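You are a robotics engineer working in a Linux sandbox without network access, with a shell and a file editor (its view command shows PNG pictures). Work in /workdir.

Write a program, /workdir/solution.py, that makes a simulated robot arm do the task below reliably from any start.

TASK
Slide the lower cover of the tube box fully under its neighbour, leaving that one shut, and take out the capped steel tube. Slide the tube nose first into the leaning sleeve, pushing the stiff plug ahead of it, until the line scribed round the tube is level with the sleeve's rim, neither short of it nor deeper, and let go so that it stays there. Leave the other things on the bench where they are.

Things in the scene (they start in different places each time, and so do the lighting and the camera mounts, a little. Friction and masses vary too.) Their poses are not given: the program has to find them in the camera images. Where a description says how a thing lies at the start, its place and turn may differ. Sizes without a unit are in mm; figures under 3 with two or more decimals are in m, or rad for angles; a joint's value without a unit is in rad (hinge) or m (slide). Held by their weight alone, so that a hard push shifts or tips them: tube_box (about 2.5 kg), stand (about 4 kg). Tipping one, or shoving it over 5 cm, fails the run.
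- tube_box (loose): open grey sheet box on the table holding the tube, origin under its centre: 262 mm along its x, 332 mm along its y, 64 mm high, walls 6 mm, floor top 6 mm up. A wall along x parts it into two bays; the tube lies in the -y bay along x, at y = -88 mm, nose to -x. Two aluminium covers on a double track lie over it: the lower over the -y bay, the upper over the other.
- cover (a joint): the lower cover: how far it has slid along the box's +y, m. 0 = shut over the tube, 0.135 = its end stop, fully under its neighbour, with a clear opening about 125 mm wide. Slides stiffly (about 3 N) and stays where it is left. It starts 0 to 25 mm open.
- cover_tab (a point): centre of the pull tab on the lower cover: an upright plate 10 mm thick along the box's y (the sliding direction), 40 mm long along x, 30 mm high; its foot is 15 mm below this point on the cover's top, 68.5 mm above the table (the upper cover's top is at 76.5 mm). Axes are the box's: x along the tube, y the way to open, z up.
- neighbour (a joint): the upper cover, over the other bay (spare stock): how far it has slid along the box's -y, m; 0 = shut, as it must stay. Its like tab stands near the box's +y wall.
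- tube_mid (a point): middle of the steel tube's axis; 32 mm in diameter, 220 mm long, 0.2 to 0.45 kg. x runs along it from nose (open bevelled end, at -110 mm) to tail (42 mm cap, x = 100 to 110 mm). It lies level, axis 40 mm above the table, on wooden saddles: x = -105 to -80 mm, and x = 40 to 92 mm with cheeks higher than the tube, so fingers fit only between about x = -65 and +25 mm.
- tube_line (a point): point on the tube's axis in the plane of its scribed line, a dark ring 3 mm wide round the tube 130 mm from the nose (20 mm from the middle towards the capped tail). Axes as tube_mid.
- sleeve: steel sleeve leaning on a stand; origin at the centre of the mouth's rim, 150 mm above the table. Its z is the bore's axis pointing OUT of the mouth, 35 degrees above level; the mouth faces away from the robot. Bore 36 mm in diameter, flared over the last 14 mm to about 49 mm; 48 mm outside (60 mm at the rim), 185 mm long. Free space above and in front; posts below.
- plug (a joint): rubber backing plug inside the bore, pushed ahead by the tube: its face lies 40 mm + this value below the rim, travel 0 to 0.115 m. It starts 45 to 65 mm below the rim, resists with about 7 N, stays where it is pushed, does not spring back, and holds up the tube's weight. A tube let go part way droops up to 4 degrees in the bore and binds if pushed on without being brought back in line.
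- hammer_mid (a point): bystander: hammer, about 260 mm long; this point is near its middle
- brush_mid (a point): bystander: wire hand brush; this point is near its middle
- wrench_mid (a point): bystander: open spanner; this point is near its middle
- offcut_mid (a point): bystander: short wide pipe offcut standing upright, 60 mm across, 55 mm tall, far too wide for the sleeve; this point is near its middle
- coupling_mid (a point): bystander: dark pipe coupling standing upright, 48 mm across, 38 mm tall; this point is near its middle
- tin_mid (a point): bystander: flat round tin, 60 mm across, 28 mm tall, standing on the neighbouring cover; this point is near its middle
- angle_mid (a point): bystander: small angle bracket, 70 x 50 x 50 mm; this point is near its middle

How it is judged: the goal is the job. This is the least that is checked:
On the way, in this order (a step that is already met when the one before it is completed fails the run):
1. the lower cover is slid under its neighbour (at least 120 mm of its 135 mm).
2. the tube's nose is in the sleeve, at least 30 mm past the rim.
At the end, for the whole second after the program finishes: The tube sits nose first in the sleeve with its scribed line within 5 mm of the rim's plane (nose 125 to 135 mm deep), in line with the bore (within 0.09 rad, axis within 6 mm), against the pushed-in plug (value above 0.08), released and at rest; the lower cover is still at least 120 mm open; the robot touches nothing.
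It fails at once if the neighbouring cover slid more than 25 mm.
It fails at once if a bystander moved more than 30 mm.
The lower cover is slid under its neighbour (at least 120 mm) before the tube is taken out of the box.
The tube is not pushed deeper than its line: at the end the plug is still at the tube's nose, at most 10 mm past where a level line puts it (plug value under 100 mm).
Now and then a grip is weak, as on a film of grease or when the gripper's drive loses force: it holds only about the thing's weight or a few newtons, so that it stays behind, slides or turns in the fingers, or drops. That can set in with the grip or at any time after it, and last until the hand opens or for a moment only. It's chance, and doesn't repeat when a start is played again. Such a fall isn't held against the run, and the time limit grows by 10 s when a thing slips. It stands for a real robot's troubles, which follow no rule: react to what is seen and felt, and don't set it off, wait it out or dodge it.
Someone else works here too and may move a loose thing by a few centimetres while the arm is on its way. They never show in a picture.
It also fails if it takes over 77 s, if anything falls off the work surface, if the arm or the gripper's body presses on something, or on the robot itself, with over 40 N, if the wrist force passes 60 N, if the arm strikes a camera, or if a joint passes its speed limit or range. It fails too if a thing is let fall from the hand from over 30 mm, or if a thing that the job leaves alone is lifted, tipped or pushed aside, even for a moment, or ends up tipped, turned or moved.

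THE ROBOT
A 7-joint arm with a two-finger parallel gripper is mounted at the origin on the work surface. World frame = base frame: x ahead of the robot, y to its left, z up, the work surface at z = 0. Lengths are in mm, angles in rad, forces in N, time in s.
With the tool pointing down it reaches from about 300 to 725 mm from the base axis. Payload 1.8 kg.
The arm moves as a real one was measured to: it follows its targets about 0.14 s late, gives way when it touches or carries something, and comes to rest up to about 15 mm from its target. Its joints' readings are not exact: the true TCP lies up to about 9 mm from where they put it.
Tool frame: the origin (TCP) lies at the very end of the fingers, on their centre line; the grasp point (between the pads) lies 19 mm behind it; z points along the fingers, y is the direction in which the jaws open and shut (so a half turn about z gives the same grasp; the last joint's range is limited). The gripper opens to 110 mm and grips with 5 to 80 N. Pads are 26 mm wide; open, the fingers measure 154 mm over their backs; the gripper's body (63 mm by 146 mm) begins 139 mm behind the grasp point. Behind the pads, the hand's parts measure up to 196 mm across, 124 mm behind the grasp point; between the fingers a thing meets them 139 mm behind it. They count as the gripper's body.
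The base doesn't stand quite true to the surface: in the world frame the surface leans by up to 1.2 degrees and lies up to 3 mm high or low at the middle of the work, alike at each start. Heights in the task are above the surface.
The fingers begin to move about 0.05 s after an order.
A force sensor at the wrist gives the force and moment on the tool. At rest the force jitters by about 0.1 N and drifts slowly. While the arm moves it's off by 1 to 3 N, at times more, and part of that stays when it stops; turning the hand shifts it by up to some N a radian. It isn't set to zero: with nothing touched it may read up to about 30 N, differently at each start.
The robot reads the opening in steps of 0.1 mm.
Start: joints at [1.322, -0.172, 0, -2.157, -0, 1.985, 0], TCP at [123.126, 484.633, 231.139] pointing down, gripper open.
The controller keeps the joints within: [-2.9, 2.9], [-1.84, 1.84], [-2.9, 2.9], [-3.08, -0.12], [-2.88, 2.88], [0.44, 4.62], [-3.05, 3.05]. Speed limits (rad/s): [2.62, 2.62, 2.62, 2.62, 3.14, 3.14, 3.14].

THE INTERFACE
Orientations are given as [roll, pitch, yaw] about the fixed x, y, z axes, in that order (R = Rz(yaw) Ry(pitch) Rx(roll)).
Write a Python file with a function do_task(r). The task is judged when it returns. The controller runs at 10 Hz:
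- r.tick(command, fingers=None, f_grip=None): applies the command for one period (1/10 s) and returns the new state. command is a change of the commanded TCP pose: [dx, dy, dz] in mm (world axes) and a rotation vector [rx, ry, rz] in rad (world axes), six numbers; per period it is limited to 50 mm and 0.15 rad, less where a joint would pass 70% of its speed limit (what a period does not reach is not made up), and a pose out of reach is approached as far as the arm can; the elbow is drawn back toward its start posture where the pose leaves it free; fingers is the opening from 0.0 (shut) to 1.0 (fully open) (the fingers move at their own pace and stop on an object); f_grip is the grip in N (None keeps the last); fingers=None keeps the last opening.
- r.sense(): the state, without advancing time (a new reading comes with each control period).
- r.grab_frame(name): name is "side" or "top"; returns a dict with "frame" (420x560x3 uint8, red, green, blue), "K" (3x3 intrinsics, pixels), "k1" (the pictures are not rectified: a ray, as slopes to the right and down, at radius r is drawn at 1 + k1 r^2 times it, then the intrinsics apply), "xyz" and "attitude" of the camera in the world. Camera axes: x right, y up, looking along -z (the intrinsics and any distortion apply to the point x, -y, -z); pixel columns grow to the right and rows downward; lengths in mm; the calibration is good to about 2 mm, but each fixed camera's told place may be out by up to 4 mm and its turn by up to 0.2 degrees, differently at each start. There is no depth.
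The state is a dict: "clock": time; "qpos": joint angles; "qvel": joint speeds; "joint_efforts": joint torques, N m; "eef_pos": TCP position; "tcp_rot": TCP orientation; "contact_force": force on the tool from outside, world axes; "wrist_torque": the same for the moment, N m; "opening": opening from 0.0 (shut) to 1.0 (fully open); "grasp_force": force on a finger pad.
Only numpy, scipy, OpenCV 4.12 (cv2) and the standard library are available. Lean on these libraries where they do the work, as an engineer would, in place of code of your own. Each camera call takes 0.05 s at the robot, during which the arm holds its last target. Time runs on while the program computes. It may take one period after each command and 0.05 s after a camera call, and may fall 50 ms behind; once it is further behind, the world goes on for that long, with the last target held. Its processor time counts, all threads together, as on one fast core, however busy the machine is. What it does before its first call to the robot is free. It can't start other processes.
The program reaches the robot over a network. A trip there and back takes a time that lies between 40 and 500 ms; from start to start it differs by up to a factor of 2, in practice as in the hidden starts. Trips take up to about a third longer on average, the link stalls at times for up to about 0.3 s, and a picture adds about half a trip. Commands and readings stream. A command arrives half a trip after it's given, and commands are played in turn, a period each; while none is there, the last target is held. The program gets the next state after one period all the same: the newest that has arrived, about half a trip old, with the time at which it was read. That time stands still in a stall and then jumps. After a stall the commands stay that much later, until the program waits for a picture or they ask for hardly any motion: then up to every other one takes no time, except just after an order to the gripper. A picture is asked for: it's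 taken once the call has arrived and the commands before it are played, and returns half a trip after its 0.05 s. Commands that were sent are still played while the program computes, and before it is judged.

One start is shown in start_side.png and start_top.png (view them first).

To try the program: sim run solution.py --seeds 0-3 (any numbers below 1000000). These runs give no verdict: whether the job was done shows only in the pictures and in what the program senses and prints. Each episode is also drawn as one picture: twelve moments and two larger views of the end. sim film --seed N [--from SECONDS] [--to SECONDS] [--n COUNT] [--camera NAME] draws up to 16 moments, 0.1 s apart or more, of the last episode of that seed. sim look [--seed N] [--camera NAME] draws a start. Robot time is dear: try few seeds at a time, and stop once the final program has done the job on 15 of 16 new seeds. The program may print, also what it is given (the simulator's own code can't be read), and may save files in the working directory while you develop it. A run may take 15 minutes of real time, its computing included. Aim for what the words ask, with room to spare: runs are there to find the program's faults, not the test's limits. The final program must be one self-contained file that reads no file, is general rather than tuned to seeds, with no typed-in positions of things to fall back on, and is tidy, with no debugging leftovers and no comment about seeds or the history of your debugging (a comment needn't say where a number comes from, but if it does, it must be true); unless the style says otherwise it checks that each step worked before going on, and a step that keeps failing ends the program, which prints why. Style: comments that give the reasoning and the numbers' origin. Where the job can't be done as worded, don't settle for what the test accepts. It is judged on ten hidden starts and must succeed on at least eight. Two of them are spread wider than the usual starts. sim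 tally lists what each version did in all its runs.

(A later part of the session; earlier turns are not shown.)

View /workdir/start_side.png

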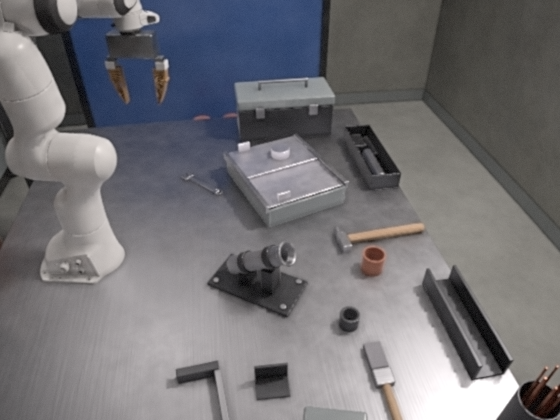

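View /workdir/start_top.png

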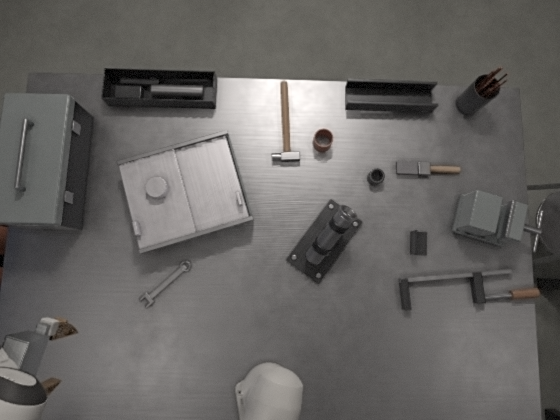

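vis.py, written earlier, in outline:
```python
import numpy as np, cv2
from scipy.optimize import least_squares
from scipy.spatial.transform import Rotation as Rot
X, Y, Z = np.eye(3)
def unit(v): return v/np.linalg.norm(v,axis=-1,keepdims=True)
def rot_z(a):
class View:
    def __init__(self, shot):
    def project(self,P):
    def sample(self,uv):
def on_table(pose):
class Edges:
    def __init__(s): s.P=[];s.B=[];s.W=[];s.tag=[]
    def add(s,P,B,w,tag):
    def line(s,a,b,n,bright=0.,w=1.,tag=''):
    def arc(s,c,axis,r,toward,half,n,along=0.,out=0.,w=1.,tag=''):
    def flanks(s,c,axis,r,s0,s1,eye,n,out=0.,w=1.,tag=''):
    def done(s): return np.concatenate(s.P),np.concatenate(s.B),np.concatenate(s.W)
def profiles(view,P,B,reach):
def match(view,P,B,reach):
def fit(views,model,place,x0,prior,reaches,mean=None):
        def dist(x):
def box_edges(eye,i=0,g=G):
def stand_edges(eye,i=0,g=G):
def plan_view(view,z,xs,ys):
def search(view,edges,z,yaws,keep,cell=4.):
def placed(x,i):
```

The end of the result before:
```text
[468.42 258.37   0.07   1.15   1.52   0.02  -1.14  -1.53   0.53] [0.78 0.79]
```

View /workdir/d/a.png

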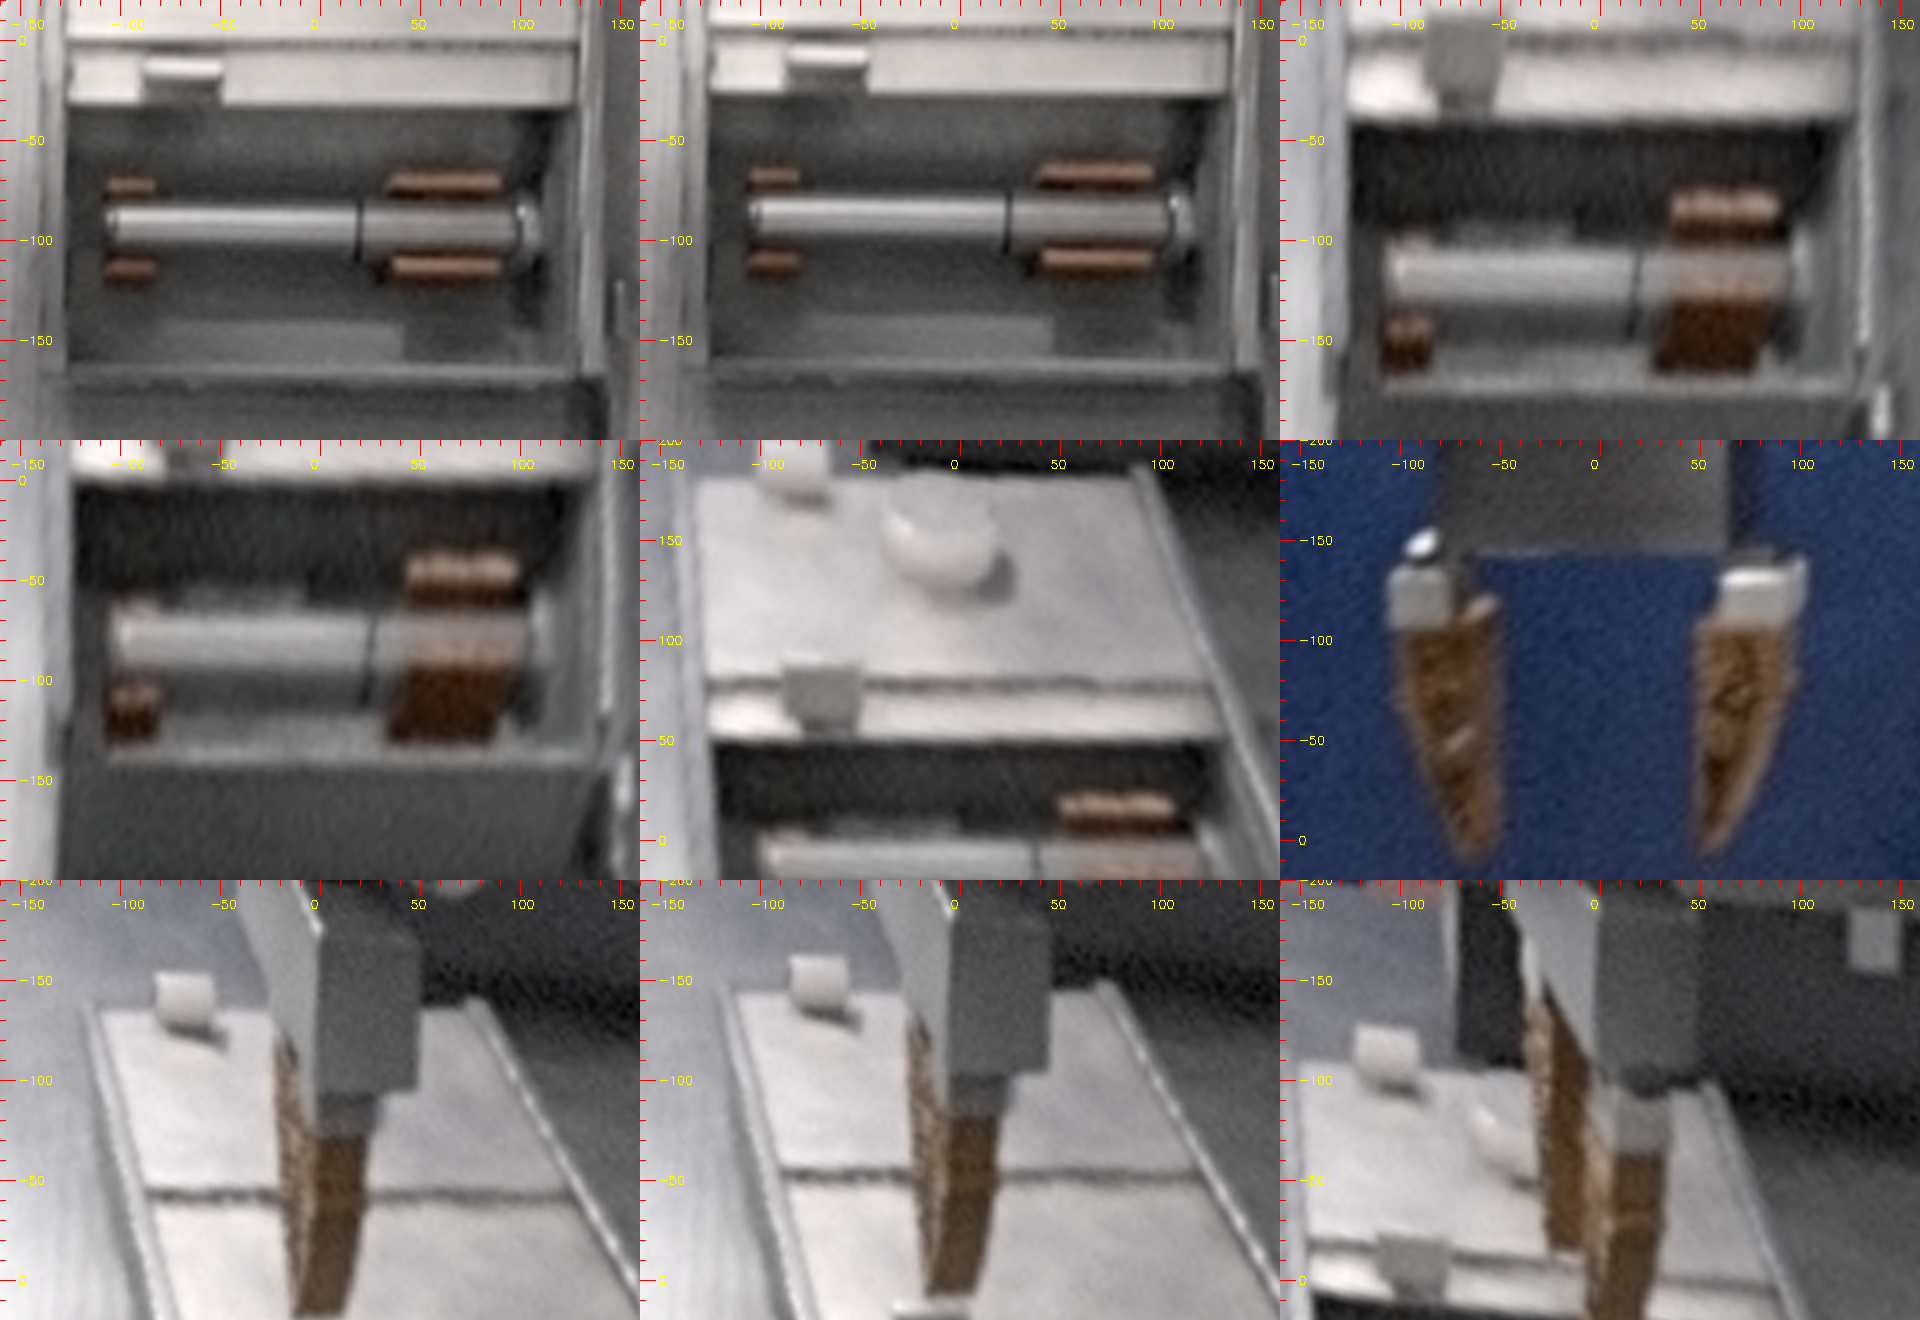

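```bash
cd /workdir; cat > exp2.py <<'E'
import pickle
class Arm:
    def __init__(s,r):
        s.r=r;s.s=r.sense();s.p=np.array(s.s['eef_pos']);s.R=Rot.from_euler('xyz',s.s['tcp_rot']);s.log=[];s.pics=[];s.tag=''
        s.cp,s.cR=s.p,s.R;s.trim=np.zeros(3);s.rtrim=np.zeros(3);s.hist=[(s.p,s.R)]*7;s.gain=.22
    def step(s,p,R,**k):
        cp=p+s.trim;cR=Rot.from_rotvec(s.rtrim)*R;t=s.s['clock']
        s.s=s.r.tick(np.r_[cp-s.cp,(cR*s.cR.inv()).as_rotvec()],**k);s.p=p;s.R=R;s.cp=cp;s.cR=cR;s.log.append((s.tag,p,R.as_rotvec(),s.s,s.trim.copy()))
        s.hist=s.hist[1:]+[(p,R)]
        if s.s['clock']>t:
            Rm=Rot.from_euler('xyz',s.s['tcp_rot'])
            E=np.array([np.r_[a-s.s['eef_pos'],(b*Rm.inv()).as_rotvec()*300] for a,b in s.hist[1:6]])
            d=np.diff(E,axis=0);u=np.clip(-(E[:-1]*d).sum(1)/((d*d).sum(1)+1e-9),0,1);C=E[:-1]+u[:,None]*d
            e=C[np.argmin((C*C).sum(1))]
            s.trim=s.trim+s.gain*np.clip(e[:3],-6,6);s.rtrim=s.rtrim+s.gain*.7*np.clip(e[3:]/300,-.02,.02)
    def move(s,p,R=None,v=300,w=1.,lin=False,**k):
        R=s.R if R is None else R;p0,R0=s.p,s.R;rv=(R*R0.inv()).as_rotvec()
        n=int(max(np.linalg.norm(p-p0)/v,np.linalg.norm(rv)/w)*10*(1 if lin else 1.3))+3
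        for i in range(1,n+1):
            t=i/n;t=t if lin else t*t*(3-2*t);s.step(p0+(p-p0)*t,Rot.from_rotvec(rv*t)*R0,**k)
    def wait(s,n,**k):
        for i in range(n):s.step(s.p,s.R,**k)
    def settle(s,tol=1.2,n=15):
        for i in range(n):
            s.wait(1)
            if i>1 and np.linalg.norm(s.p-s.s['eef_pos'])<tol:break
    def pic(s):
        sh=[s.r.grab_frame(n) for n in('top','side')];s.pics.append((s.tag,sh,s.r.sense()));return [View(a) for a in sh]
def cover(V,x):
    out=[]
    for i,v in enumerate(V):
        R,p=placed(x,i);ys=np.arange(-75,-15,.5);P=np.stack(np.broadcast_arrays(np.arange(-20,110,4.)[None],ys[:,None],68.5 if i==0 else 65),-1)
        g=np.median(np.diff(v.sample(v.project(P@R.T+p)),axis=0),1);g=np.convolve(g,np.ones(5),'same');out.append((ys[g.argmax()]+166.25,g.max()))
    return out
def do_task(r):
    a=Arm(r);V=a.pic()
    xb=locate(V,box_edges,77)[0][0];xs=locate(V,stand_edges,12)[0][0]
    R,p=on_table(xb);D=Rot.from_matrix(R@np.diag([1,-1,-1]));B=lambda *q:p+R@np.array(q,float)
    try:
        a.tag='go';a.move(B(-70,-190,140),D,fingers=0);a.settle();V=a.pic()
        x2,sc,_=locate(V,box_edges,77)[0];print('box moved',x2[:3]-xb[:3],sc);xb=x2
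        R,p=on_table(xb);D=Rot.from_matrix(R@np.diag([1,-1,-1]))
        a.tag='down';a.move(B(-70,-190,140),D);a.move(B(-70,-190,82),v=150);a.settle(3)
        a.tag='push';a.move(B(-70,-52,82),v=90);a.settle(1.5,6);V=a.pic()
        c=cover(V,xb);print(c,(a.s['eef_pos']-p)@R)
        a.tag='push2';a.move(a.s['eef_pos']+R@Y*(134-c[1][0]),v=30);a.settle(.7,10);V=a.pic();print(cover(V,xb),(a.s['eef_pos']-p)@R)
        a.tag='back';a.move(B(-30,-92,100),fingers=None);a.move(B(10,-92,100),fingers=.51);a.settle();a.pic()
        a.tag='desc';a.move(B(10,-92,23),v=80);a.settle();a.tag='close';a.move(B(10,-88,23),fingers=0,f_grip=60);a.wait(4);a.pic()
        a.tag='lift';a.move(B(10,-88,130),v=150);a.wait(3);a.pic()
        Rs,ps=on_table(xs);ax=Rs@BORE;m=ps+Rs@[0,0,150];Rt=np.c_[ax,Rs@Y,np.cross(ax,Rs@Y)];H=Rot.from_matrix(Rt@np.diag([1,-1,-1]))
        S=lambda depth,g=10:m+ax*(110+g-depth)-Rt[:,2]*17
        a.tag='carry';a.move(S(-45),H,v=250);a.settle();V=a.pic();x2,sc,_=locate(V,stand_edges,12)[0];print('stand moved',x2[:3]-xs[:3],sc)
        a.tag='near';a.move(S(-15),v=60);a.settle();a.pic();f0=a.s['contact_force']
        a.tag='ins'
        for d in np.arange(-15,88,3):
            a.step(S(d),H)
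            if np.linalg.norm(a.s['contact_force']-f0)>14:print('jam',d);a.pic();return
        a.wait(5);a.pic();a.tag='unload';a.gain=0
        for i in range(20):
            if (a.s['contact_force']-f0)@ax<3:break
            a.trim=a.trim+ax*2;a.wait(1)
        a.tag='rel';a.wait(4,fingers=.6);a.gain=.22;a.move(S(88,70),v=100);a.settle();a.pic()
        a.tag='regrip';a.wait(5,fingers=0);a.pic();a.tag='ins2'
        for d in np.arange(88,128,2):a.step(S(d,70),H)
        a.wait(6);a.pic();a.tag='unload';a.gain=0
        for i in range(20):
            if (a.s['contact_force']-f0)@ax<3:break
            a.trim=a.trim+ax*2;a.wait(1)
        a.tag='rel';a.wait(4,fingers=.6);a.gain=.22;a.move(a.p+Rt[:,2]*70);a.wait(2);a.pic()
    finally: pickle.dump((a.log,a.pics,xb,xs),open('/workdir/d/e2.pkl','wb'))
E
cat vis.py exp2.py > run2.py; for s in 1 2 6; do sim run run2.py --seeds $s; mv d/e2.pkl d/e2_$s.pkl; done
cat > lg.py <<'E'
import pickle,sys
from vis import *
np.set_printoptions(precision=1,suppress=True,linewidth=200)
log,pics,xb,xs=pickle.load(open(f'd/e2_{sys.argv[1]}.pkl','rb'));R,p=on_table(xb);f0=log[0][3]['contact_force']
for k,(t,c,rv,s,tr) in enumerate(log):
    if t=='near':
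        Rs,ps=on_table(xs);ax=Rs@BORE;p=ps+Rs@[0,0,150];R=np.c_[ax,Rs@Y,np.cross(ax,Rs@Y)]
    if k%2==0:print(t,'%.1f'%s['clock'],(c-p)@R,(s['eef_pos']-c)@R,tr@R,np.degrees((Rot.from_euler('xyz',s['tcp_rot'])*Rot.from_rotvec(rv).inv()).as_rotvec())@R,(s['contact_force']-f0)@R,'%.1f %.0f'%(s['opening']*110,s['grasp_force']))
E
python3 lg.py 1
```

```text
seed 1: ran (44.37 s, 0.91 s of it while the program computed)
  peaks (forces smoothed over 0.04 s; joint_speed as a share of its limit): {'wrist_N': 7.96, 'joint_speed': 0.2}
  printed:
    box moved [-0.78712022 -1.04739123  0.00601315] [0.67394243 0.7384373 ]
    [(np.float64(146.25), np.float64(0.05562734603881836)), (np.float64(110.75), np.float64(0.311063289642334))] [-70.75812283 -58.80752041  83.36345603]
    [(np.float64(137.75), np.float64(0.01517343521118164)), (np.float64(132.25), np.float64(0.2791633605957031))] [-70.63345256 -35.83650071  82.87782591]
    stand moved [ 72.50023455 520.65990505  -0.61613019] [0.41863379 0.34373456]
seed 1 drawn, picture: /workdir/pics/film_22_1.png
1 run
seed 2: ran (45.99 s, 0.92 s of it while the program computed)
  peaks (forces smoothed over 0.04 s; joint_speed as a share of its limit): {'wrist_N': 18.97, 'joint_speed': 0.25}
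  printed:
    box moved [-10.01366084  39.36344633  -0.05456893] [0.4644487  0.38589437]
    [(np.float64(100.25), np.float64(0.02166461944580078)), (np.float64(125.75), np.float64(0.42626333236694336))] [-68.3697809  -59.29683294  79.8702608 ]
    [(np.float64(107.75), np.float64(0.017340660095214844)), (np.float64(130.25), np.float64(0.3936009407043457))] [-68.99223056 -50.15887168  81.01700279]
    stand moved [452.33604155 442.70203356   1.64163985] [0.35537535 0.29580078]
seed 2 drawn, picture: /workdir/pics/film_23_2.png
1 run
seed 6: ran (44.71 s, 0.97 s of it while the program computed)
  peaks (forces smoothed over 0.04 s; joint_speed as a share of its limit): {'wrist_N': 9.91, 'joint_speed': 0.24}
  printed:
    box moved [ 2.36628784e+00 -1.05040355e-01 -1.03904104e-03] [0.7139719 0.6481728]
    [(np.float64(111.75), np.float64(0.024079322814941406)), (np.float64(106.25), np.float64(0.24614906311035156))] [-71.45638692 -62.17871438  82.9865877 ]
    [(np.float64(131.25), np.float64(0.04686546325683594)), (np.float64(131.75), np.float64(0.24121475219726562))] [-71.20509715 -34.386641    85.08914208]
    stand moved [10.9241043  23.46149654  0.17110244] [0.24831091 0.34919005]
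seed 6 drawn, picture: /workdir/pics/film_24_6.png
1 run
go 0.8 [-229.1  324.5  226.9] [-0.7  2.2  0.4] [0. 0. 0.] [-0.   0.   0.2] [0. 0. 0.] 110.0 0
go 1.0 [-223.9  307.7  224.1] [-4.6 17.   2.6] [-0. -0. -0.] [-0.   0.1  1.4] [0.4 0.2 0. ] 44.3 0
go 1.2 [-214.3  276.8  218.9] [-8.4 34.5  2.1] [-0.4 -0.3  0.3] [-0.4  0.8  2.6] [-1.5  0.6 -1.1] 1.0 0
go 1.4 [-201.3  234.7  211.7] [-9.2 47.2  1.6] [-1.4 -1.4  2.2] [-0.5  1.3  3.1] [0.9 0.3 0.6] 0.5 0
go 1.6 [-185.6  184.1  203.2] [-10.1  52.6   5.4] [-3.4 -3.3  4.5] [-0.4  1.1  3.8] [ 0.2 -0.2  0.1] 0.5 0
go 1.8 [-168.2  127.9  193.6] [-15.8  61.7  11.1] [-5.4 -4.6  5.3] [-0.1  0.8  5.1] [-1.4  0.9  0.3] 0.5 0
go 2.0 [-149.9   68.8  183.7] [-19.3  64.   13.4] [-6.3 -5.2  4.6] [0.  0.4 5.7] [ 0.1  0.3 -0.2] 0.5 0
go 2.2 [-131.6    9.8  173.7] [-21.3  61.3  12.8] [-6.3 -5.   3.5] [0.3 0.  5.9] [ 2.6  0.2 -1.3] 0.5 0
go 2.4 [-114.1  -46.4  164.1] [-25.   58.9  14.6] [-5.  -4.2  2.4] [ 0.9 -0.6  5.7] [-0.2  0.1  0.9] 0.5 0
go 2.6 [-98.5 -97.  155.6] [-28.1  55.7  14.3] [-2.1 -3.   0.3] [ 1.1 -1.3  5.2] [ 0.2  0.8 -1.5] 0.5 0
go 2.8 [ -85.4 -139.2  148.4] [-27.2  46.4  10.2] [ 1.5 -2.  -1.2] [ 0.2 -1.3  4.7] [-1.7 -0.3  2.6] 0.5 0
go 3.0 [ -75.8 -170.   143.2] [-19.9  33.8   6.1] [ 5.1 -1.  -1.7] [-0.3 -0.8  3.6] [-1.3  0.2  0.2] 0.5 0
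go 3.2 [ -70.6 -186.8  140.4] [-11.1  21.    2.3] [ 8.3  0.  -1.5] [-0.6 -0.3  2.3] [ 0.2 -1.4  0.1] 0.5 0
go 3.4 [ -69.9 -189.   140. ] [-0.5  3.3 -2.2] [ 9.5  0.6 -0.7] [-0.8 -0.1  0.7] [-1.2 -0.2 -0.3] 0.5 0
go 3.6 [ -69.9 -189.   140. ] [ 5.3 -1.5 -3.8] [8.7 0.9 0.7] [-0.9 -0.1  0.2] [-0.2 -0.3 -0.4] 0.5 0
go 3.8 [ -69.9 -189.   140. ] [ 5.9  0.1 -2.8] [6.2 1.3 2.3] [-0.7  0.   0.1] [-0.1  0.2 -0.3] 0.5 0
go 4.0 [ -69.9 -189.   140. ] [ 4.7 -0.5 -2.8] [3.7 1.3 3.5] [-0.6  0.2 -0. ] [-0.3  0.1 -0.4] 0.5 0
go 4.2 [ -69.9 -189.   140. ] [ 3.4 -1.6 -3. ] [1.8 1.6 4.7] [-0.4  0.3 -0.1] [-0.2 -0.1  0.2] 0.5 0
go 4.4 [ -69.9 -189.   140. ] [ 2.6 -2.1 -3.2] [0.4 2.4 6.1] [-0.3  0.4 -0.1] [-0.3 -0.2  0.4] 0.5 0
go 4.6 [ -69.9 -189.   140. ] [ 2.4 -1.9 -3.2] [-0.7  3.4  7.5] [-0.2  0.4 -0.1] [-0.2 -0.   0.1] 0.5 0
go 4.8 [ -69.9 -189.   140. ] [ 2.3 -1.3 -1.9] [-1.7  4.1  8.8] [-0.1  0.3 -0.1] [-0.2 -0.4  0. ] 0.5 0
down 5.5 [ -70.  -189.8  140. ] [2.4 0.  1.1] [-2.7  4.6  9. ] [-0.   0.2 -0.2] [-0.3 -0.1  0. ] 0.5 0
down 5.7 [ -70.  -190.   137.5] [ 2.3 -0.2  3.7] [-3.7  4.8  8.5] [-0.   0.2 -0.1] [-0.2 -0.1 -0.1] 0.5 0
down 5.8 [ -70.  -190.   121.6] [ 0.5  0.1 18. ] [-4.7  5.   8. ] [0.2 0.3 0. ] [-0.1 -0.1  0.6] 0.5 0
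down 6.0 [ -70.  -190.   100.4] [-3.2  2.2 29.1] [-4.5  4.7  8. ] [0.3 0.2 0.1] [-0.5 -0.7  1.2] 0.5 0
down 6.2 [ -70.  -190.    84.5] [-5.9  3.5 25.1] [-2.7  3.5  8. ] [ 0.3 -0.   0.1] [-0.   0.8  1. ] 0.5 0
down 6.4 [ -70. -190.   82.] [-5.6  2.7 11.3] [-0.4  2.2  8. ] [0.2 0.1 0.1] [ 0.4 -0.1 -0.3] 0.5 0
down 6.6 [ -70. -190.   82.] [-4.9  1.7  5.7] [1.9 1.2 8. ] [0.2 0.2 0.1] [-0.4 -0.1 -0. ] 0.5 0
down 6.8 [ -70. -190.   82.] [-3.9  1.3  5.9] [3.9 0.5 7.3] [0.1 0.1 0. ] [-0.4  0.1 -0.2] 0.5 0
down 7.0 [ -70. -190.   82.] [-2.9  1.2  6.1] [ 5.6 -0.1  4.7] [ 0.1 -0.1  0. ] [-0.1 -0.3  0. ] 0.5 0
down 7.2 [ -70. -190.   82.] [-2.   1.   4.8] [ 6.7 -0.6  2.1] [ 0.1 -0.2  0.1] [-0.5 -0.3 -0.1] 0.5 0
down 7.4 [ -70. -190.   82.] [-1.1  0.7  2. ] [ 7.5 -1.   0.3] [ 0.1 -0.1  0.1] [-0.5  0.1  0.6] 0.5 0
push 7.6 [ -70.  -186.8   82. ] [-0.2 -2.7 -0.2] [ 7.9 -1.3 -0.3] [ 0.1 -0.1  0.1] [-0.6 -0.2  0.2] 0.5 0
push 7.8 [ -70. -178.   82.] [ 0.8 -8.5 -1. ] [ 7.9 -1.3 -0.1] [ 0.1 -0.   0.4] [-0.6  0.3  0.1] 0.5 0
push 8.0 [ -70.  -164.8   82. ] [  2.9 -14.3  -1.1] [ 7.3 -1.3  0.3] [ 0.2 -0.   1.1] [-0.8  0.1 -0.3] 0.5 0
push 8.2 [ -70.  -148.5   82. ] [  5.8 -19.5  -1.4] [ 5.6 -1.3  0.9] [ 0.3 -0.   1. ] [-1.4 -1.4  1. ] 0.5 1
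push 8.4 [ -70.  -130.4   82. ] [  7.7 -28.   -1.9] [ 2.9 -1.3  1.5] [0.4 0.  0.4] [-1.7 -3.3  2.1] 0.5 2
push 8.6 [ -70.  -111.6   82. ] [  7.9 -30.6  -2.2] [-0.3 -1.4  2.4] [ 0.6  0.1 -0.1] [-1.  -3.2  1.4] 0.5 2
push 8.8 [-70.  -93.5  82. ] [  7.8 -28.1  -2.1] [-3.4 -1.6  3.4] [ 0.6 -0.1 -0.2] [ 0.4 -4.4  0.7] 0.5 1
push 9.0 [-70.  -77.2  82. ] [  6.5 -24.7  -1.3] [-6.5 -1.8  4.2] [ 0.6 -0.3 -0.2] [ 0.9 -3.7  0.1] 0.5 2
push 9.2 [-70. -64.  82.] [  3.6 -21.3   0.1] [-9.  -1.8  4.7] [ 0.4 -0.2 -0.2] [ 1.4 -3.   1.3] 0.5 1
push 9.4 [-70.  -55.2  82. ] [  0.8 -16.3   1.2] [-10.3  -1.8   4.5] [ 0.3 -0.2 -0.1] [ 0.6 -2.2  1. ] 0.5 1
push 9.6 [-70. -52.  82.] [ -0.6 -11.1   1.4] [-10.5  -1.8   3.9] [ 0.2 -0.2 -0.1] [ 0.5 -2.8  1.1] 0.5 1
push 9.8 [-70. -52.  82.] [-0.8 -7.8  1.4] [-10.1  -1.8   3.3] [ 0.1 -0.1 -0. ] [ 0.4 -2.5  1.9] 0.5 1
push 10.0 [-70. -52.  82.] [-0.8 -7.7  1.4] [-9.8 -0.6  2.7] [ 0.1 -0.1 -0. ] [ 0.5 -2.9  1.8] 0.5 1
push 10.2 [-70. -52.  82.] [-0.8 -6.8  1.4] [-9.6  2.3  2.1] [ 0.  -0.1 -0. ] [ 0.4 -3.1  2.3] 0.5 2
push2 10.7 [-70.1 -50.3  82.1] [-0.6 -4.8  1.1] [-9.3  4.5  1.5] [-0.  -0.1  0. ] [-0.2 -3.   3.2] 0.5 2
push2 10.9 [-70.3 -46.2  82.5] [-0.4 -5.8  0.7] [-9.   5.7  1. ] [-0.  -0.1 -0. ] [-0.1 -2.8  3.5] 0.5 2
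push2 11.1 [-70.5 -41.3  82.9] [-0.2 -5.7  0.2] [-8.7  5.7  0.5] [-0.  -0.1 -0. ] [-0.9 -3.1  3.4] 0.5 2
push2 11.3 [-70.7 -37.3  83.2] [ 0.  -4.5 -0.3] [-8.6  5.7  0.3] [-0.  -0.1 -0. ] [-0.6 -2.3  3.2] 0.5 2
push2 11.5 [-70.8 -35.6  83.4] [ 0.1 -2.5 -0.5] [-8.5  5.7  0.3] [-0.  -0.1  0. ] [-0.5 -2.9  2.9] 0.5 2
push2 11.7 [-70.8 -35.6  83.4] [ 0.1 -0.5 -0.5] [-8.5  5.7  0.4] [-0.  -0.1  0. ] [-0.6 -2.8  2.9] 0.5 2
back 12.1 [-67.7 -39.7  84.6] [-2.9  4.  -1.7] [-8.6  5.7  0.6] [-0.  -0.1  0. ] [-0.6 -2.8  2.9] 0.5 2
back 12.3 [-50.4 -63.8  91.7] [-20.1  26.1  -8.7] [-8.6  5.7  0.9] [-0.  -0.1 -0.2] [-0.4 -0.  -0.6] 0.5 0
back 12.5 [-33.  -87.8  98.8] [-30.1  34.9  -8. ] [-8.   6.3  1. ] [-0.  -0.3 -0.9] [-1.4  0.8  0.8] 0.5 0
back 12.7 [-23.8 -92.  100. ] [-23.   16.    1.4] [-6.2  7.  -0.7] [-0.1 -0.7 -1. ] [-1.4 -1.5  2. ] 0.5 0
back 12.9 [  3.7 -92.  100. ] [-36.2   9.2   1.5] [-4.7  7.3 -3.3] [-0.2 -0.5 -0.9] [ 0.  -0.1  0.8] 52.0 0
back 13.1 [ 10. -92. 100.] [-20.7   9.   -1.4] [-4.9  5.1 -4.1] [-0.2 -0.3 -0.6] [1.1 0.9 1.5] 56.0 0
back 13.3 [ 10. -92. 100.] [-7.8  8.  -6.8] [-4.6  1.9 -2.9] [-0.2  0.1 -0.2] [ 0.6 -0.4 -0.4] 56.1 0
back 13.5 [ 10. -92. 100.] [-6.5  6.8 -6.8] [-4.3 -1.2 -0.3] [-0.2  0.3  0. ] [-0.4  0.2  0.1] 56.1 0
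back 13.7 [ 10. -92. 100.] [-5.4  3.4 -4.4] [-2.5 -3.4  2.3] [-0.2  0.3  0.1] [-0.3  0.   0. ] 56.1 0
back 13.9 [ 10. -92. 100.] [-3.8  0.4 -1.7] [-0.3 -4.4  4. ] [-0.2  0.2  0.1] [-0.4  0.1  0.1] 56.1 0
back 14.1 [ 10. -92. 100.] [-2.2 -0.8  0.7] [ 1.2 -4.4  4.4] [-0.2  0.1  0.1] [-0.3 -0.   0.1] 56.1 0
back 14.3 [ 10. -92. 100.] [-1.2 -1.   1.9] [ 2.  -4.   3.9] [-0.2  0.   0.1] [-0.5 -0.2  0.2] 56.1 0
back 14.5 [ 10. -92. 100.] [-1. -1.  2.] [ 2.4 -3.6  3.1] [-0.2 -0.   0.1] [-0.5  0.  -0. ] 56.1 0
desc 15.0 [ 10.  -92.   96.3] [-1.2 -1.   4.7] [ 2.9 -3.1  2.3] [-0.2  0.1  0.1] [-0.3  0.   0.4] 56.1 0
desc 15.2 [ 10.  -92.   86.5] [-2.5 -1.  11.3] [ 3.5 -2.7  2.1] [-0.2  0.4  0.1] [-0.5 -0.3 -0.1] 56.1 0
desc 15.4 [ 10.  -92.   72.9] [-2.1 -1.2 16.4] [ 4.7 -2.3  2.1] [-0.2  0.6  0.1] [-0.2 -1.1  0.9] 56.1 0
desc 15.5 [ 10.  -92.   57.7] [ 0.2 -1.7 21.9] [ 5.3 -1.7  2.1] [-0.2  0.5  0.1] [-0.4  0.5  0.4] 56.1 0
desc 15.8 [ 10. -92.  43.] [ 4.  -2.7 17.4] [ 4.7 -0.8  2.1] [-0.3  0.4  0.1] [-0.1 -0.1 -0.7] 56.1 0
desc 16.0 [ 10. -92.  31.] [ 4.2 -2.7 14. ] [2.8 0.4 2.1] [-0.4  0.3  0.1] [-0.4 -0.5  0.3] 56.1 0
desc 16.2 [ 10. -92.  24.] [ 2.4 -1.9  8.8] [1.2 1.6 2.1] [-0.4  0.3  0.2] [-0.6  0.8  0.1] 56.1 0
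desc 16.4 [ 10. -92.  23.] [ 0.6 -1.1  2.9] [0.3 2.3 2.1] [-0.4  0.2  0.2] [-0.1 -0.2  0. ] 56.1 0
desc 16.6 [ 10. -92.  23.] [ 0.1 -0.6  1.6] [0.2 2.7 2.1] [-0.3  0.2  0.2] [-0.4 -0.1  0. ] 56.1 0
desc 16.8 [ 10. -92.  23.] [ 0.6 -0.2  1.7] [0.1 2.9 2. ] [-0.3  0.1  0.1] [-0.5  0.   0.1] 56.1 0
desc 17.0 [ 10. -92.  23.] [ 0.6 -0.1  1.5] [-0.2  3.   1.3] [-0.2  0.1  0. ] [-0.5 -0.2  0.5] 56.1 0
desc 17.2 [ 10. -92.  23.] [ 0.3 -0.   0.9] [-0.4  3.   0.7] [-0.1  0.   0. ] [-0.3  0.1  0.2] 56.1 0
close 17.4 [ 10. -89.  23.] [-0.1 -2.6  0.3] [-0.5  3.   0.4] [-0.  0. -0.] [-0.9  4.2 -0. ] 33.4 3
close 17.6 [ 10. -88.  23.] [ 0.2 -1.9  0.3] [-0.5  3.   0.2] [ 0.1 -0.   0. ] [-0.3 -1.1  0.8] 28.4 60
close 17.8 [ 10. -88.  23.] [ 0.2 -1.9  0.3] [-0.6  3.   0.1] [ 0.1 -0.   0. ] [-0.3 -0.9  1. ] 28.4 60
lift 18.2 [ 10.  -88.   25.1] [ 0.2 -1.9 -1.8] [-0.7  3.2 -0. ] [ 0.1 -0.   0. ] [-0.5 -0.9  1.2] 28.4 60
lift 18.4 [ 10.  -88.   39.7] [  0.2  -1.8 -16.4] [-0.8  4.1 -0.1] [ 0.1 -0.   0. ] [-0.1 -0.7 -0.6] 28.4 60
lift 18.6 [ 10.  -88.   63.2] [  0.2   0.2 -37.6] [-1.   4.7 -0.1] [ 0.1 -0.   0.2] [-0.1 -0.2 -4.6] 28.4 60
lift 18.8 [ 10.  -88.   89.8] [ -1.2   0.8 -44.6] [-0.8  4.5 -0.1] [0.2 0.2 0.2] [-0.2  0.  -3.8] 28.4 60
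lift 19.0 [ 10.  -88.  113.3] [ -0.2   1.6 -38.6] [-0.4  4.1 -0.1] [ 0.3 -0.   0.3] [-0.7  0.5 -2.7] 28.4 60
lift 19.2 [ 10.  -88.  127.9] [  0.1   2.3 -26.9] [-0.4  3.3 -0.1] [ 0.3 -0.2  0.3] [ 0.3 -1.3 -2.8] 28.4 60
lift 19.4 [ 10. -88. 130.] [ -0.2   2.8 -15.1] [-0.4  2.2 -0.1] [ 0.4 -0.3  0.4] [-0.3 -0.2 -2.7] 28.4 60
lift 19.6 [ 10. -88. 130.] [ -0.6   2.8 -13.4] [-0.3  1.  -0.1] [ 0.4 -0.2  0.4] [-0.5 -0.2 -3.5] 28.4 60
carry 20.1 [  8.5 -93.8 131. ] [  0.3   8.  -14.5] [ 0.1 -0.2  2.4] [0.5 0.2 0.9] [-0.3  0.2 -3.7] 28.4 60
carry 20.3 [   4.2 -110.1  133.9] [  4.4  18.9 -16.6] [ 0.6 -0.9  5.1] [1.  1.  1.8] [ 0.1  0.9 -4.1] 28.4 60
carry 20.5 [  -2.6 -135.7  138.3] [ 11.4  26.9 -14.6] [0.7 0.  7.7] [1.5 1.8 2.6] [ 0.7  0.6 -3.9] 28.4 60
carry 20.7 [ -11.4 -169.   144.1] [ 16.6  35.2 -11.6] [-1.3  1.3 10.4] [1.9 2.5 3.4] [-0.1  0.3 -2.7] 28.4 60
carry 20.9 [ -21.9 -208.6  151. ] [17.4 40.8 -9.8] [-3.6  2.5 12.2] [1.9 2.9 4. ] [-2.7 -1.5 -3.6] 28.4 60
carry 21.1 [ -33.7 -253.2  158.8] [15.6 45.6 -8.7] [-5.8  3.7 12.9] [1.8 3.1 4.5] [-1.  -0.3 -3.7] 28.4 60
carry 21.3 [ -46.4 -301.3  167.2] [13.1 49.3 -8.5] [-6.7  4.5 13. ] [1.8 3.2 4.8] [ 0.6  0.4 -4. ] 28.4 60
carry 21.5 [ -59.7 -351.6  175.9] [10.4 49.9 -8.7] [-6.3  4.9 12.8] [1.7 3.1 4.8] [-1.7  0.4 -4.9] 28.4 60
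carry 21.7 [ -73.2 -402.5  184.8] [10.2 53.3 -9.7] [-4.9  4.9 12.9] [1.7 3.1 5. ] [ 0.   0.3 -1.8] 28.4 60
carry 21.9 [ -86.5 -452.8  193.5] [ 9.3 53.5 -9.1] [-3.2  4.7 13.1] [1.6 3.  4.9] [-2.8 -0.5 -3.3] 28.4 60
carry 22.1 [ -99.2 -500.9  201.9] [ 5.7 53.9 -5.4] [-1.   4.1 12.7] [1.2 2.9 4.9] [ 0.7  0.3 -3.2] 28.4 60
carry 22.3 [-111.  -545.5  209.7] [ 0.4 54.  -4.1] [ 1.7  3.5 10.9] [0.9 2.6 4.3] [-0.1 -0.1 -3.1] 28.4 60
carry 22.5 [-121.5 -585.1  216.6] [ 0.9 53.1 -6.1] [4.3 2.7 9.2] [1.3 2.1 3.3] [-2.6  0.4 -2.9] 28.4 60
carry 22.7 [-130.3 -618.4  222.4] [ 3.8 49.3 -8.2] [6.5 1.2 8.6] [1.6 1.8 2.6] [-0.9 -1.4 -2.1] 28.4 60
carry 22.9 [-137.  -644.   226.9] [ 4.3 39.8 -8.6] [ 8.5 -0.6  9.2] [1.5 1.6 2. ] [ 1.8  1.2 -2.7] 28.4 60
carry 23.1 [-141.3 -660.3  229.7] [ 4.2 28.6 -6.7] [10.2 -2.3 10.2] [1.1 1.4 1.5] [-0.6  1.5 -5.3] 28.4 60
carry 23.3 [-142.9 -666.1  230.7] [ 2.7 15.6 -5.3] [11.3 -3.1 11.2] [0.7 1.1 0.9] [-0.9  0.2 -2.8] 28.4 60
carry 23.5 [-142.9 -666.1  230.7] [ 3.4  8.2 -4.1] [11.6 -3.2 12.4] [0.5 0.8 0.6] [-1.  -0.2 -4. ] 28.4 60
carry 23.7 [-142.9 -666.1  230.7] [ 5.5  8.1 -3.2] [10.7 -3.6 13.5] [0.5 0.6 0.7] [-0.5  0.9 -3.8] 28.4 60
carry 23.9 [-142.9 -666.1  230.7] [ 5.8  7.3 -2.7] [ 8.9 -5.6 14.8] [0.4 0.4 0.6] [-0.8  0.7 -3.5] 28.4 60
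carry 24.1 [-142.9 -666.1  230.7] [ 4.   5.  -1.9] [ 7.1 -7.5 15.9] [0.3 0.2 0.4] [-1.2  0.8 -3.7] 28.4 60
carry 24.3 [-142.9 -666.1  230.7] [ 2.4  2.8 -1. ] [ 5.6 -9.4 16.6] [0.3 0.  0.2] [-0.5  0.5 -3.5] 28.4 60
carry 24.5 [-142.9 -666.1  230.7] [ 1.3  1.3 -0.3] [  4.7 -10.5  17. ] [ 0.2 -0.1  0.1] [-0.1  0.7 -3.9] 28.4 60
near 25.1 [164.   0. -17.] [1.3 1.1 0. ] [19.1 -2.8  7.5] [ 0.4  0.  -0.2] [-2.9 -0.1 -2.5] 28.4 60
near 25.3 [157.2   0.  -17. ] [8.3 1.2 0. ] [19.  -3.3  7.5] [ 0.4 -0.  -0.2] [-3.   0.  -2.5] 28.4 60
near 25.5 [147.5   0.  -17. ] [17.5  1.  -0.7] [18.7 -3.8  7.5] [ 0.4 -0.2 -0.3] [-2.7 -0.4 -2.9] 28.4 60
near 25.7 [138.8   0.  -17. ] [18.7  0.  -4.9] [18.7 -4.2  8.2] [ 0.3 -0.2 -0.2] [-2.9 -0.8 -3.1] 28.4 60
near 25.9 [135.   0. -17.] [13.7 -0.8 -9. ] [18.7 -4.1 10.9] [ 0.1 -0.1  0.1] [-2.7 -0.2 -2.6] 28.4 60
near 26.1 [135.   0. -17.] [ 9.7 -0.8 -7.7] [18.3 -3.7 14.4] [0.  0.  0.4] [-3.  -0.8 -3.3] 28.4 60
near 26.4 [135.   0. -17.] [10.9 -0.5 -2.5] [16.7 -3.2 17.1] [ 0.1 -0.2  0.7] [-2.6 -0.5 -3. ] 28.4 60
near 26.5 [135.   0. -17.] [ 9.9 -0.2  0.8] [12.8 -2.6 17.3] [ 0.1 -0.3  0.8] [-3.1 -0.4 -2.6] 28.4 60
near 26.7 [135.   0. -17.] [5.  0.4 1.1] [ 9.1 -2.5 16.8] [0.1 0.  0.8] [-2.8 -0.6 -2.2] 28.4 60
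near 26.9 [135.   0. -17.] [0.6 0.7 0.3] [ 7.2 -2.7 16.3] [0.1 0.2 0.6] [-3.1  0.1 -2.1] 28.4 60
ins 27.5 [132.   0. -17.] [1.2 0.4 0. ] [ 7.5 -3.  16.3] [0.1 0.2 0.3] [-2.8 -0.  -2.4] 28.4 60
ins 27.7 [126.   0. -17.] [ 5.6  0.2 -0.2] [ 7.9 -3.1 16.3] [0.  0.1 0.2] [-2.1 -0.4 -2.4] 28.4 60
ins 27.9 [120.   0. -17.] [ 5.9 -0.2 -0.8] [ 7.9 -3.1 16.4] [0.  0.  0.1] [-3.5 -0.4 -2.5] 28.4 60
ins 28.1 [114.   0. -17.] [ 5.5 -0.2 -0.8] [ 7.9 -3.1 16.8] [0.  0.1 0. ] [-2.5 -0.2 -2.7] 28.4 60
ins 28.3 [108.   0. -17.] [ 5.4 -0.1 -0.3] [ 7.9 -3.  17.1] [0.  0.1 0. ] [-2.7 -0.6 -2.5] 28.4 60
ins 28.5 [102.  -0. -17.] [5.4 0.  0.2] [ 7.9 -3.  17.2] [-0.  0. -0.] [-2.3 -0.1 -2.6] 28.4 60
ins 28.7 [ 96.   0. -17.] [ 5.4 -0.   0.4] [ 7.9 -3.  17.1] [-0.  0. -0.] [-2.8 -0.4 -2.6] 28.4 60
ins 28.9 [ 90.   0. -17.] [ 5.1 -0.1  0.3] [ 7.9 -3.  16.9] [-0.  0. -0.] [-2.4 -0.1 -2.1] 28.4 60
ins 29.1 [ 84.   0. -17.] [ 5.2 -0.2  0.1] [ 7.9 -2.9 16.8] [-0.1  0.  -0. ] [-2.8  0.  -3. ] 28.4 60
ins 29.3 [ 78.   0. -17.] [ 4.8 -0.2  0. ] [ 7.9 -2.8 16.8] [-0.1  0.  -0. ] [-3.2 -0.3 -2.3] 28.4 60
ins 29.5 [ 72.   0. -17.] [ 4.7 -0.2  0. ] [ 7.9 -2.7 16.8] [-0.1  0.  -0. ] [-3.2 -0.2 -2.4] 28.4 60
ins 29.7 [ 66.  -0. -17.] [ 5.6 -0.2  0.3] [ 7.9 -2.6 16.8] [-0.2 -0.1 -0. ] [-1.7 -0.  -2.5] 28.4 60
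ins 29.9 [ 60.   0. -17.] [11.7 -0.2  1.8] [ 7.9 -2.6 16.5] [-0.2 -0.7 -0. ] [ 0.2  0.2 -2.4] 28.4 60
ins 30.1 [ 54.   0. -17.] [17.8 -0.3  2.8] [ 7.9 -2.5 15.5] [-0.3 -1.3 -0.2] [ 2.1 -0.4 -3.8] 28.4 60
ins 30.3 [ 48.   0. -17.] [23.8 -0.5  2.8] [ 6.  -2.3 14.3] [-0.2 -1.6 -0.3] [ 3.6 -0.3 -3.7] 28.4 60
ins 30.5 [ 42.   0. -17.] [28.8 -0.5  3. ] [ 2.2 -2.  13.7] [-0.2 -1.9 -0.3] [ 5.7  0.  -3.7] 28.4 60
ins 30.7 [ 36.   0. -17.] [28.6 -0.4  2.6] [-2.  -1.2 13.4] [-0.1 -1.7 -0.3] [ 5.1  0.  -3.5] 28.4 60
ins 30.9 [ 33.   0. -17.] [21.5 -0.3  1.9] [-6.2 -0.7 13.1] [-0.  -1.3 -0.2] [ 5.  -1.3 -3.7] 28.4 60
ins 31.1 [ 33.   0. -17.] [12.4 -0.2  1.4] [-9.8 -0.6 12.5] [ 0.  -0.8 -0.2] [ 4.4 -0.2 -4.2] 28.4 60
ins 31.3 [ 33.   0. -17.] [ 7.5 -0.3  1.1] [-12.6  -0.5  11.9] [ 0.  -0.5 -0.2] [ 4.3 -0.1 -3.5] 28.4 60
unload 31.7 [ 33.   0. -17.] [ 3.3 -0.3  0.8] [-10.3  -0.4  11.7] [ 0.  -0.2 -0.2] [ 3.5 -0.7 -3.4] 28.4 60
unload 31.9 [ 33.   0. -17.] [ 3.4 -0.3  0.9] [-6.3 -0.4 11.7] [ 0.  -0.2 -0.2] [ 3.  -0.5 -3.5] 28.4 60
unload 32.1 [ 33.   0. -17.] [ 3.4 -0.3  0.9] [-2.3 -0.4 11.7] [ 0.  -0.2 -0.2] [ 2.6 -0.6 -3.6] 28.4 60
unload 32.3 [ 33.   0. -17.] [ 3.5 -0.2  1. ] [ 1.7 -0.4 11.7] [ 0.  -0.1 -0.2] [ 1.7 -1.4 -3.4] 28.4 60
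unload 32.5 [ 33.   0. -17.] [3.4 0.  1. ] [ 5.7 -0.4 11.7] [ 0.1  0.2 -0.2] [ 1.  -1.3 -3.9] 28.4 60
unload 32.7 [ 33.   0. -17.] [3.4 0.3 1. ] [ 9.7 -0.4 11.7] [ 0.2  0.6 -0.2] [ 0.1 -2.  -5.4] 28.4 60
unload 32.9 [ 33.   0. -17.] [3.4 0.5 1. ] [13.7 -0.4 11.7] [ 0.3  1.  -0.1] [-0.3 -1.5 -6.7] 28.4 60
rel 33.1 [ 33.   0. -17.] [4.8 0.9 1.6] [13.7 -0.4 11.7] [ 0.3  1.1 -0. ] [-1.5 -0.4  0.6] 51.2 0
rel 33.3 [ 33.   0. -17.] [9.6 1.2 3.8] [13.7 -0.4 11.7] [ 0.4  0.8 -0. ] [-0.3 -0.3  0.8] 65.8 0
rel 33.5 [ 39.1   0.  -17. ] [3.8 1.4 4.2] [11.9 -0.7 11.3] [0.4 0.8 0. ] [-1.5 -0.1  0.5] 66.1 0
rel 33.7 [ 53.8   0.  -17. ] [-7.1  2.2  5.2] [ 9.3 -1.4  9.9] [0.4 0.7 0.4] [-1.8 -0.3  0.5] 66.1 0
rel 33.9 [ 71.2  -0.  -17. ] [-14.1   3.3   8.2] [ 9.1 -2.5  7.3] [0.5 0.5 0.5] [-1.6 -0.6  0.9] 66.1 0
rel 34.1 [ 85.9   0.  -17. ] [-12.2   3.2  12.1] [ 9.6 -3.9  3.8] [0.5 0.2 0.4] [-0.8 -0.7  0.1] 66.1 0
rel 34.3 [ 92.   0. -17.] [-2.8  2.  10.1] [10.6 -5.2 -0.1] [ 0.3 -0.   0.2] [-0.7 -1.   0.7] 66.1 0
rel 34.5 [ 92.   0. -17.] [4.2 0.7 4.3] [10.7 -5.9 -3.3] [ 0.2 -0.   0.1] [-0.4  0.2  0.4] 66.1 0
rel 34.7 [ 92.   0. -17.] [ 3.5 -0.2 -1. ] [ 8.8 -6.1 -4.6] [0.1 0.3 0.1] [-0.8 -0.6  0.1] 66.1 0
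rel 34.9 [ 92.   0. -17.] [ 1.7 -0.5 -2.8] [ 7.5 -6.  -3.8] [0.1 0.5 0. ] [-0.8 -0.4  0.4] 66.1 0
rel 35.1 [ 92.   0. -17.] [ 1.7 -0.6 -2.8] [ 6.8 -5.7 -2.6] [ 0.   0.5 -0. ] [-0.7 -0.1  0.5] 66.1 0
rel 35.3 [ 92.   0. -17.] [ 1.8 -0.6 -2.8] [ 6.  -5.5 -1.4] [ 0.   0.5 -0. ] [-0.8 -0.2  0.5] 66.1 0
rel 35.5 [ 92.   0. -17.] [ 2.1 -0.7 -2.7] [ 5.2 -5.2 -0.1] [-0.   0.4 -0. ] [-0.5 -0.1  0.5] 66.1 0
rel 35.7 [ 92.   0. -17.] [ 2.9 -0.8 -2.5] [ 4.2 -4.9  1.1] [-0.   0.3 -0. ] [-1.  -0.3  0.5] 66.1 0
regrip 36.2 [ 92.   0. -17.] [ 3.  -0.9 -2.6] [ 2.8 -4.5  2.1] [-0.1  0.1 -0. ] [-0.9 -0.3  0.5] 66.1 0
regrip 36.4 [ 92.   0. -17.] [ 3.  -0.5 -2.7] [ 1.5 -4.1  3.3] [-0.1  0.  -0. ] [-0.5 -0.3  1.3] 28.4 60
regrip 36.6 [ 92.   0. -17.] [ 3.  -0.5 -2.8] [ 0.2 -3.9  4.5] [-0.1 -0.1 -0. ] [-0.6 -0.2  1.8] 28.4 60
ins2 37.0 [ 90.   0. -17.] [ 5.  -0.5 -2.8] [-1.1 -3.7  5.8] [-0.1 -0.2 -0. ] [-0.1 -0.3  1.5] 28.4 60
ins2 37.2 [ 86.  -0. -17.] [ 8.9 -0.5 -2.5] [-2.4 -3.5  6.9] [-0.1 -0.5 -0. ] [ 1.5 -0.3 -0.2] 28.4 60
ins2 37.4 [ 82.  -0. -17.] [12.8 -0.4 -1.8] [-3.7 -3.3  8. ] [-0.1 -0.9  0. ] [ 3.3  0.4 -0.7] 28.4 60
ins2 37.6 [ 78.   0. -17.] [16.6 -0.4 -0.3] [-5.3 -3.1  8.6] [-0.2 -1.2  0. ] [ 4.3  0.4 -0.8] 28.4 60
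ins2 37.8 [ 74.   0. -17.] [17.7 -0.4  0.8] [-8.4 -2.9  8.6] [-0.2 -1.2  0. ] [ 4.5 -0.1 -1.4] 28.4 60
ins2 38.0 [ 70.   0. -17.] [15.9 -0.5  0.5] [-11.7  -2.7   8.3] [-0.2 -1.   0. ] [ 4.6 -0.2 -1.5] 28.4 60
ins2 38.2 [ 66.  -0. -17.] [12.4 -0.5 -0.3] [-13.9  -2.5   8.1] [-0.2 -0.6  0. ] [ 4.8  0.2 -2.3] 28.4 60
ins2 38.4 [ 62.   0. -17.] [11.4 -0.4  0.1] [-14.8  -2.3   8.2] [-0.2 -0.5  0. ] [ 4.5  0.4 -1.4] 28.4 60
ins2 38.6 [ 58.   0. -17.] [11.  -0.4  0.4] [-15.3  -2.1   8.1] [-0.2 -0.4  0. ] [ 4.9  0.  -1.8] 28.4 60
ins2 38.8 [ 54.   0. -17.] [11.5 -0.7  0.6] [-15.7  -1.9   8. ] [-0.2 -0.3 -0.2] [ 5.7 -0.8 -1.2] 28.4 60
ins2 39.0 [ 54.   0. -17.] [ 8.2 -0.7  0.9] [-16.5  -1.6   7.6] [-0.2 -0.3 -0.2] [ 4.6 -0.3 -1.1] 28.4 60
ins2 39.2 [ 54.   0. -17.] [ 6.9 -0.6  0.9] [-17.7  -1.3   7.3] [-0.1 -0.2 -0.2] [ 4.8 -0.4 -0.8] 28.4 60
ins2 39.4 [ 54.   0. -17.] [ 6.3 -0.4  0.8] [-20.3  -1.    6.9] [-0.1 -0.2 -0.2] [ 5.  -0.5 -1.1] 28.4 60
unload 39.9 [ 54.   0. -17.] [ 4.6 -0.4  0.9] [-17.7  -0.9   6.7] [-0.1 -0.2 -0.1] [ 5.1 -0.3 -1. ] 28.4 60
unload 40.1 [ 54.   0. -17.] [ 4.6 -0.4  0.9] [-13.7  -0.9   6.7] [-0.1 -0.2 -0.1] [ 5.  -0.4 -1.2] 28.4 60
unload 40.3 [ 54.   0. -17.] [ 4.6 -0.4  1. ] [-9.7 -0.9  6.7] [-0.1 -0.2 -0.1] [ 4.6 -0.5 -1.2] 28.4 60
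unload 40.5 [ 54.   0. -17.] [ 4.7 -0.4  1. ] [-5.7 -0.9  6.7] [-0.1 -0.2 -0.1] [ 3.5 -0.6 -1.4] 28.4 60
unload 40.7 [ 54.   0. -17.] [ 4.8 -0.3  1.1] [-1.7 -0.9  6.7] [-0.  -0.1 -0.1] [ 2.8 -1.4 -2.2] 28.4 60
unload 40.9 [ 54.   0. -17.] [ 4.8 -0.3  1.2] [ 2.3 -0.9  6.7] [ 0.   0.3 -0.2] [ 2.  -1.4 -2.8] 28.4 60
unload 41.1 [ 54.   0. -17.] [ 4.8 -0.2  1.4] [ 6.3 -0.9  6.7] [ 0.1  0.7 -0.2] [ 1.1 -0.9 -3.3] 28.4 60
unload 41.3 [ 54.   0. -17.] [4.8 0.  1.5] [10.3 -0.9  6.7] [ 0.1  1.  -0.2] [ 0.3 -1.5 -3.4] 28.4 60
unload 41.5 [ 54.   0. -17.] [4.9 0.3 1.8] [14.3 -0.9  6.7] [ 0.2  1.4 -0.2] [-0.8 -1.7 -2.5] 28.4 60
rel 41.7 [ 54.   0. -17.] [4.9 0.8 2. ] [14.3 -0.9  6.7] [ 0.3  1.8 -0.2] [-1.9 -0.1 -0.9] 31.5 1
rel 41.9 [ 54.   0. -17.] [8.9 1.1 3.3] [14.3 -0.9  6.7] [ 0.3  1.7 -0.2] [-0.4 -0.7  0.5] 65.1 0
rel 42.1 [54.  -0.   1.1] [  9.9   1.2 -14.6] [12.5 -1.2  6.4] [ 0.3  1.6 -0.2] [-0.9 -0.1  0.5] 65.9 0
rel 42.3 [54.   0.  34.9] [ 11.    1.6 -45.6] [ 8.7 -1.4  6. ] [ 0.4  1.6 -0.2] [-0.7  0.1 -0.3] 66.1 0
rel 42.5 [54.  0. 53.] [ 16.7   3.2 -41.9] [ 4.8 -1.5  5.5] [0.6 1.3 0.1] [-0.  -0.8 -1. ] 66.1 0
rel 42.7 [54.  0. 53.] [ 16.9   3.5 -10.4] [ 0.9 -1.4  5. ] [0.6 0.6 0.3] [-1.  -0.2  2.5] 66.1 0
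```

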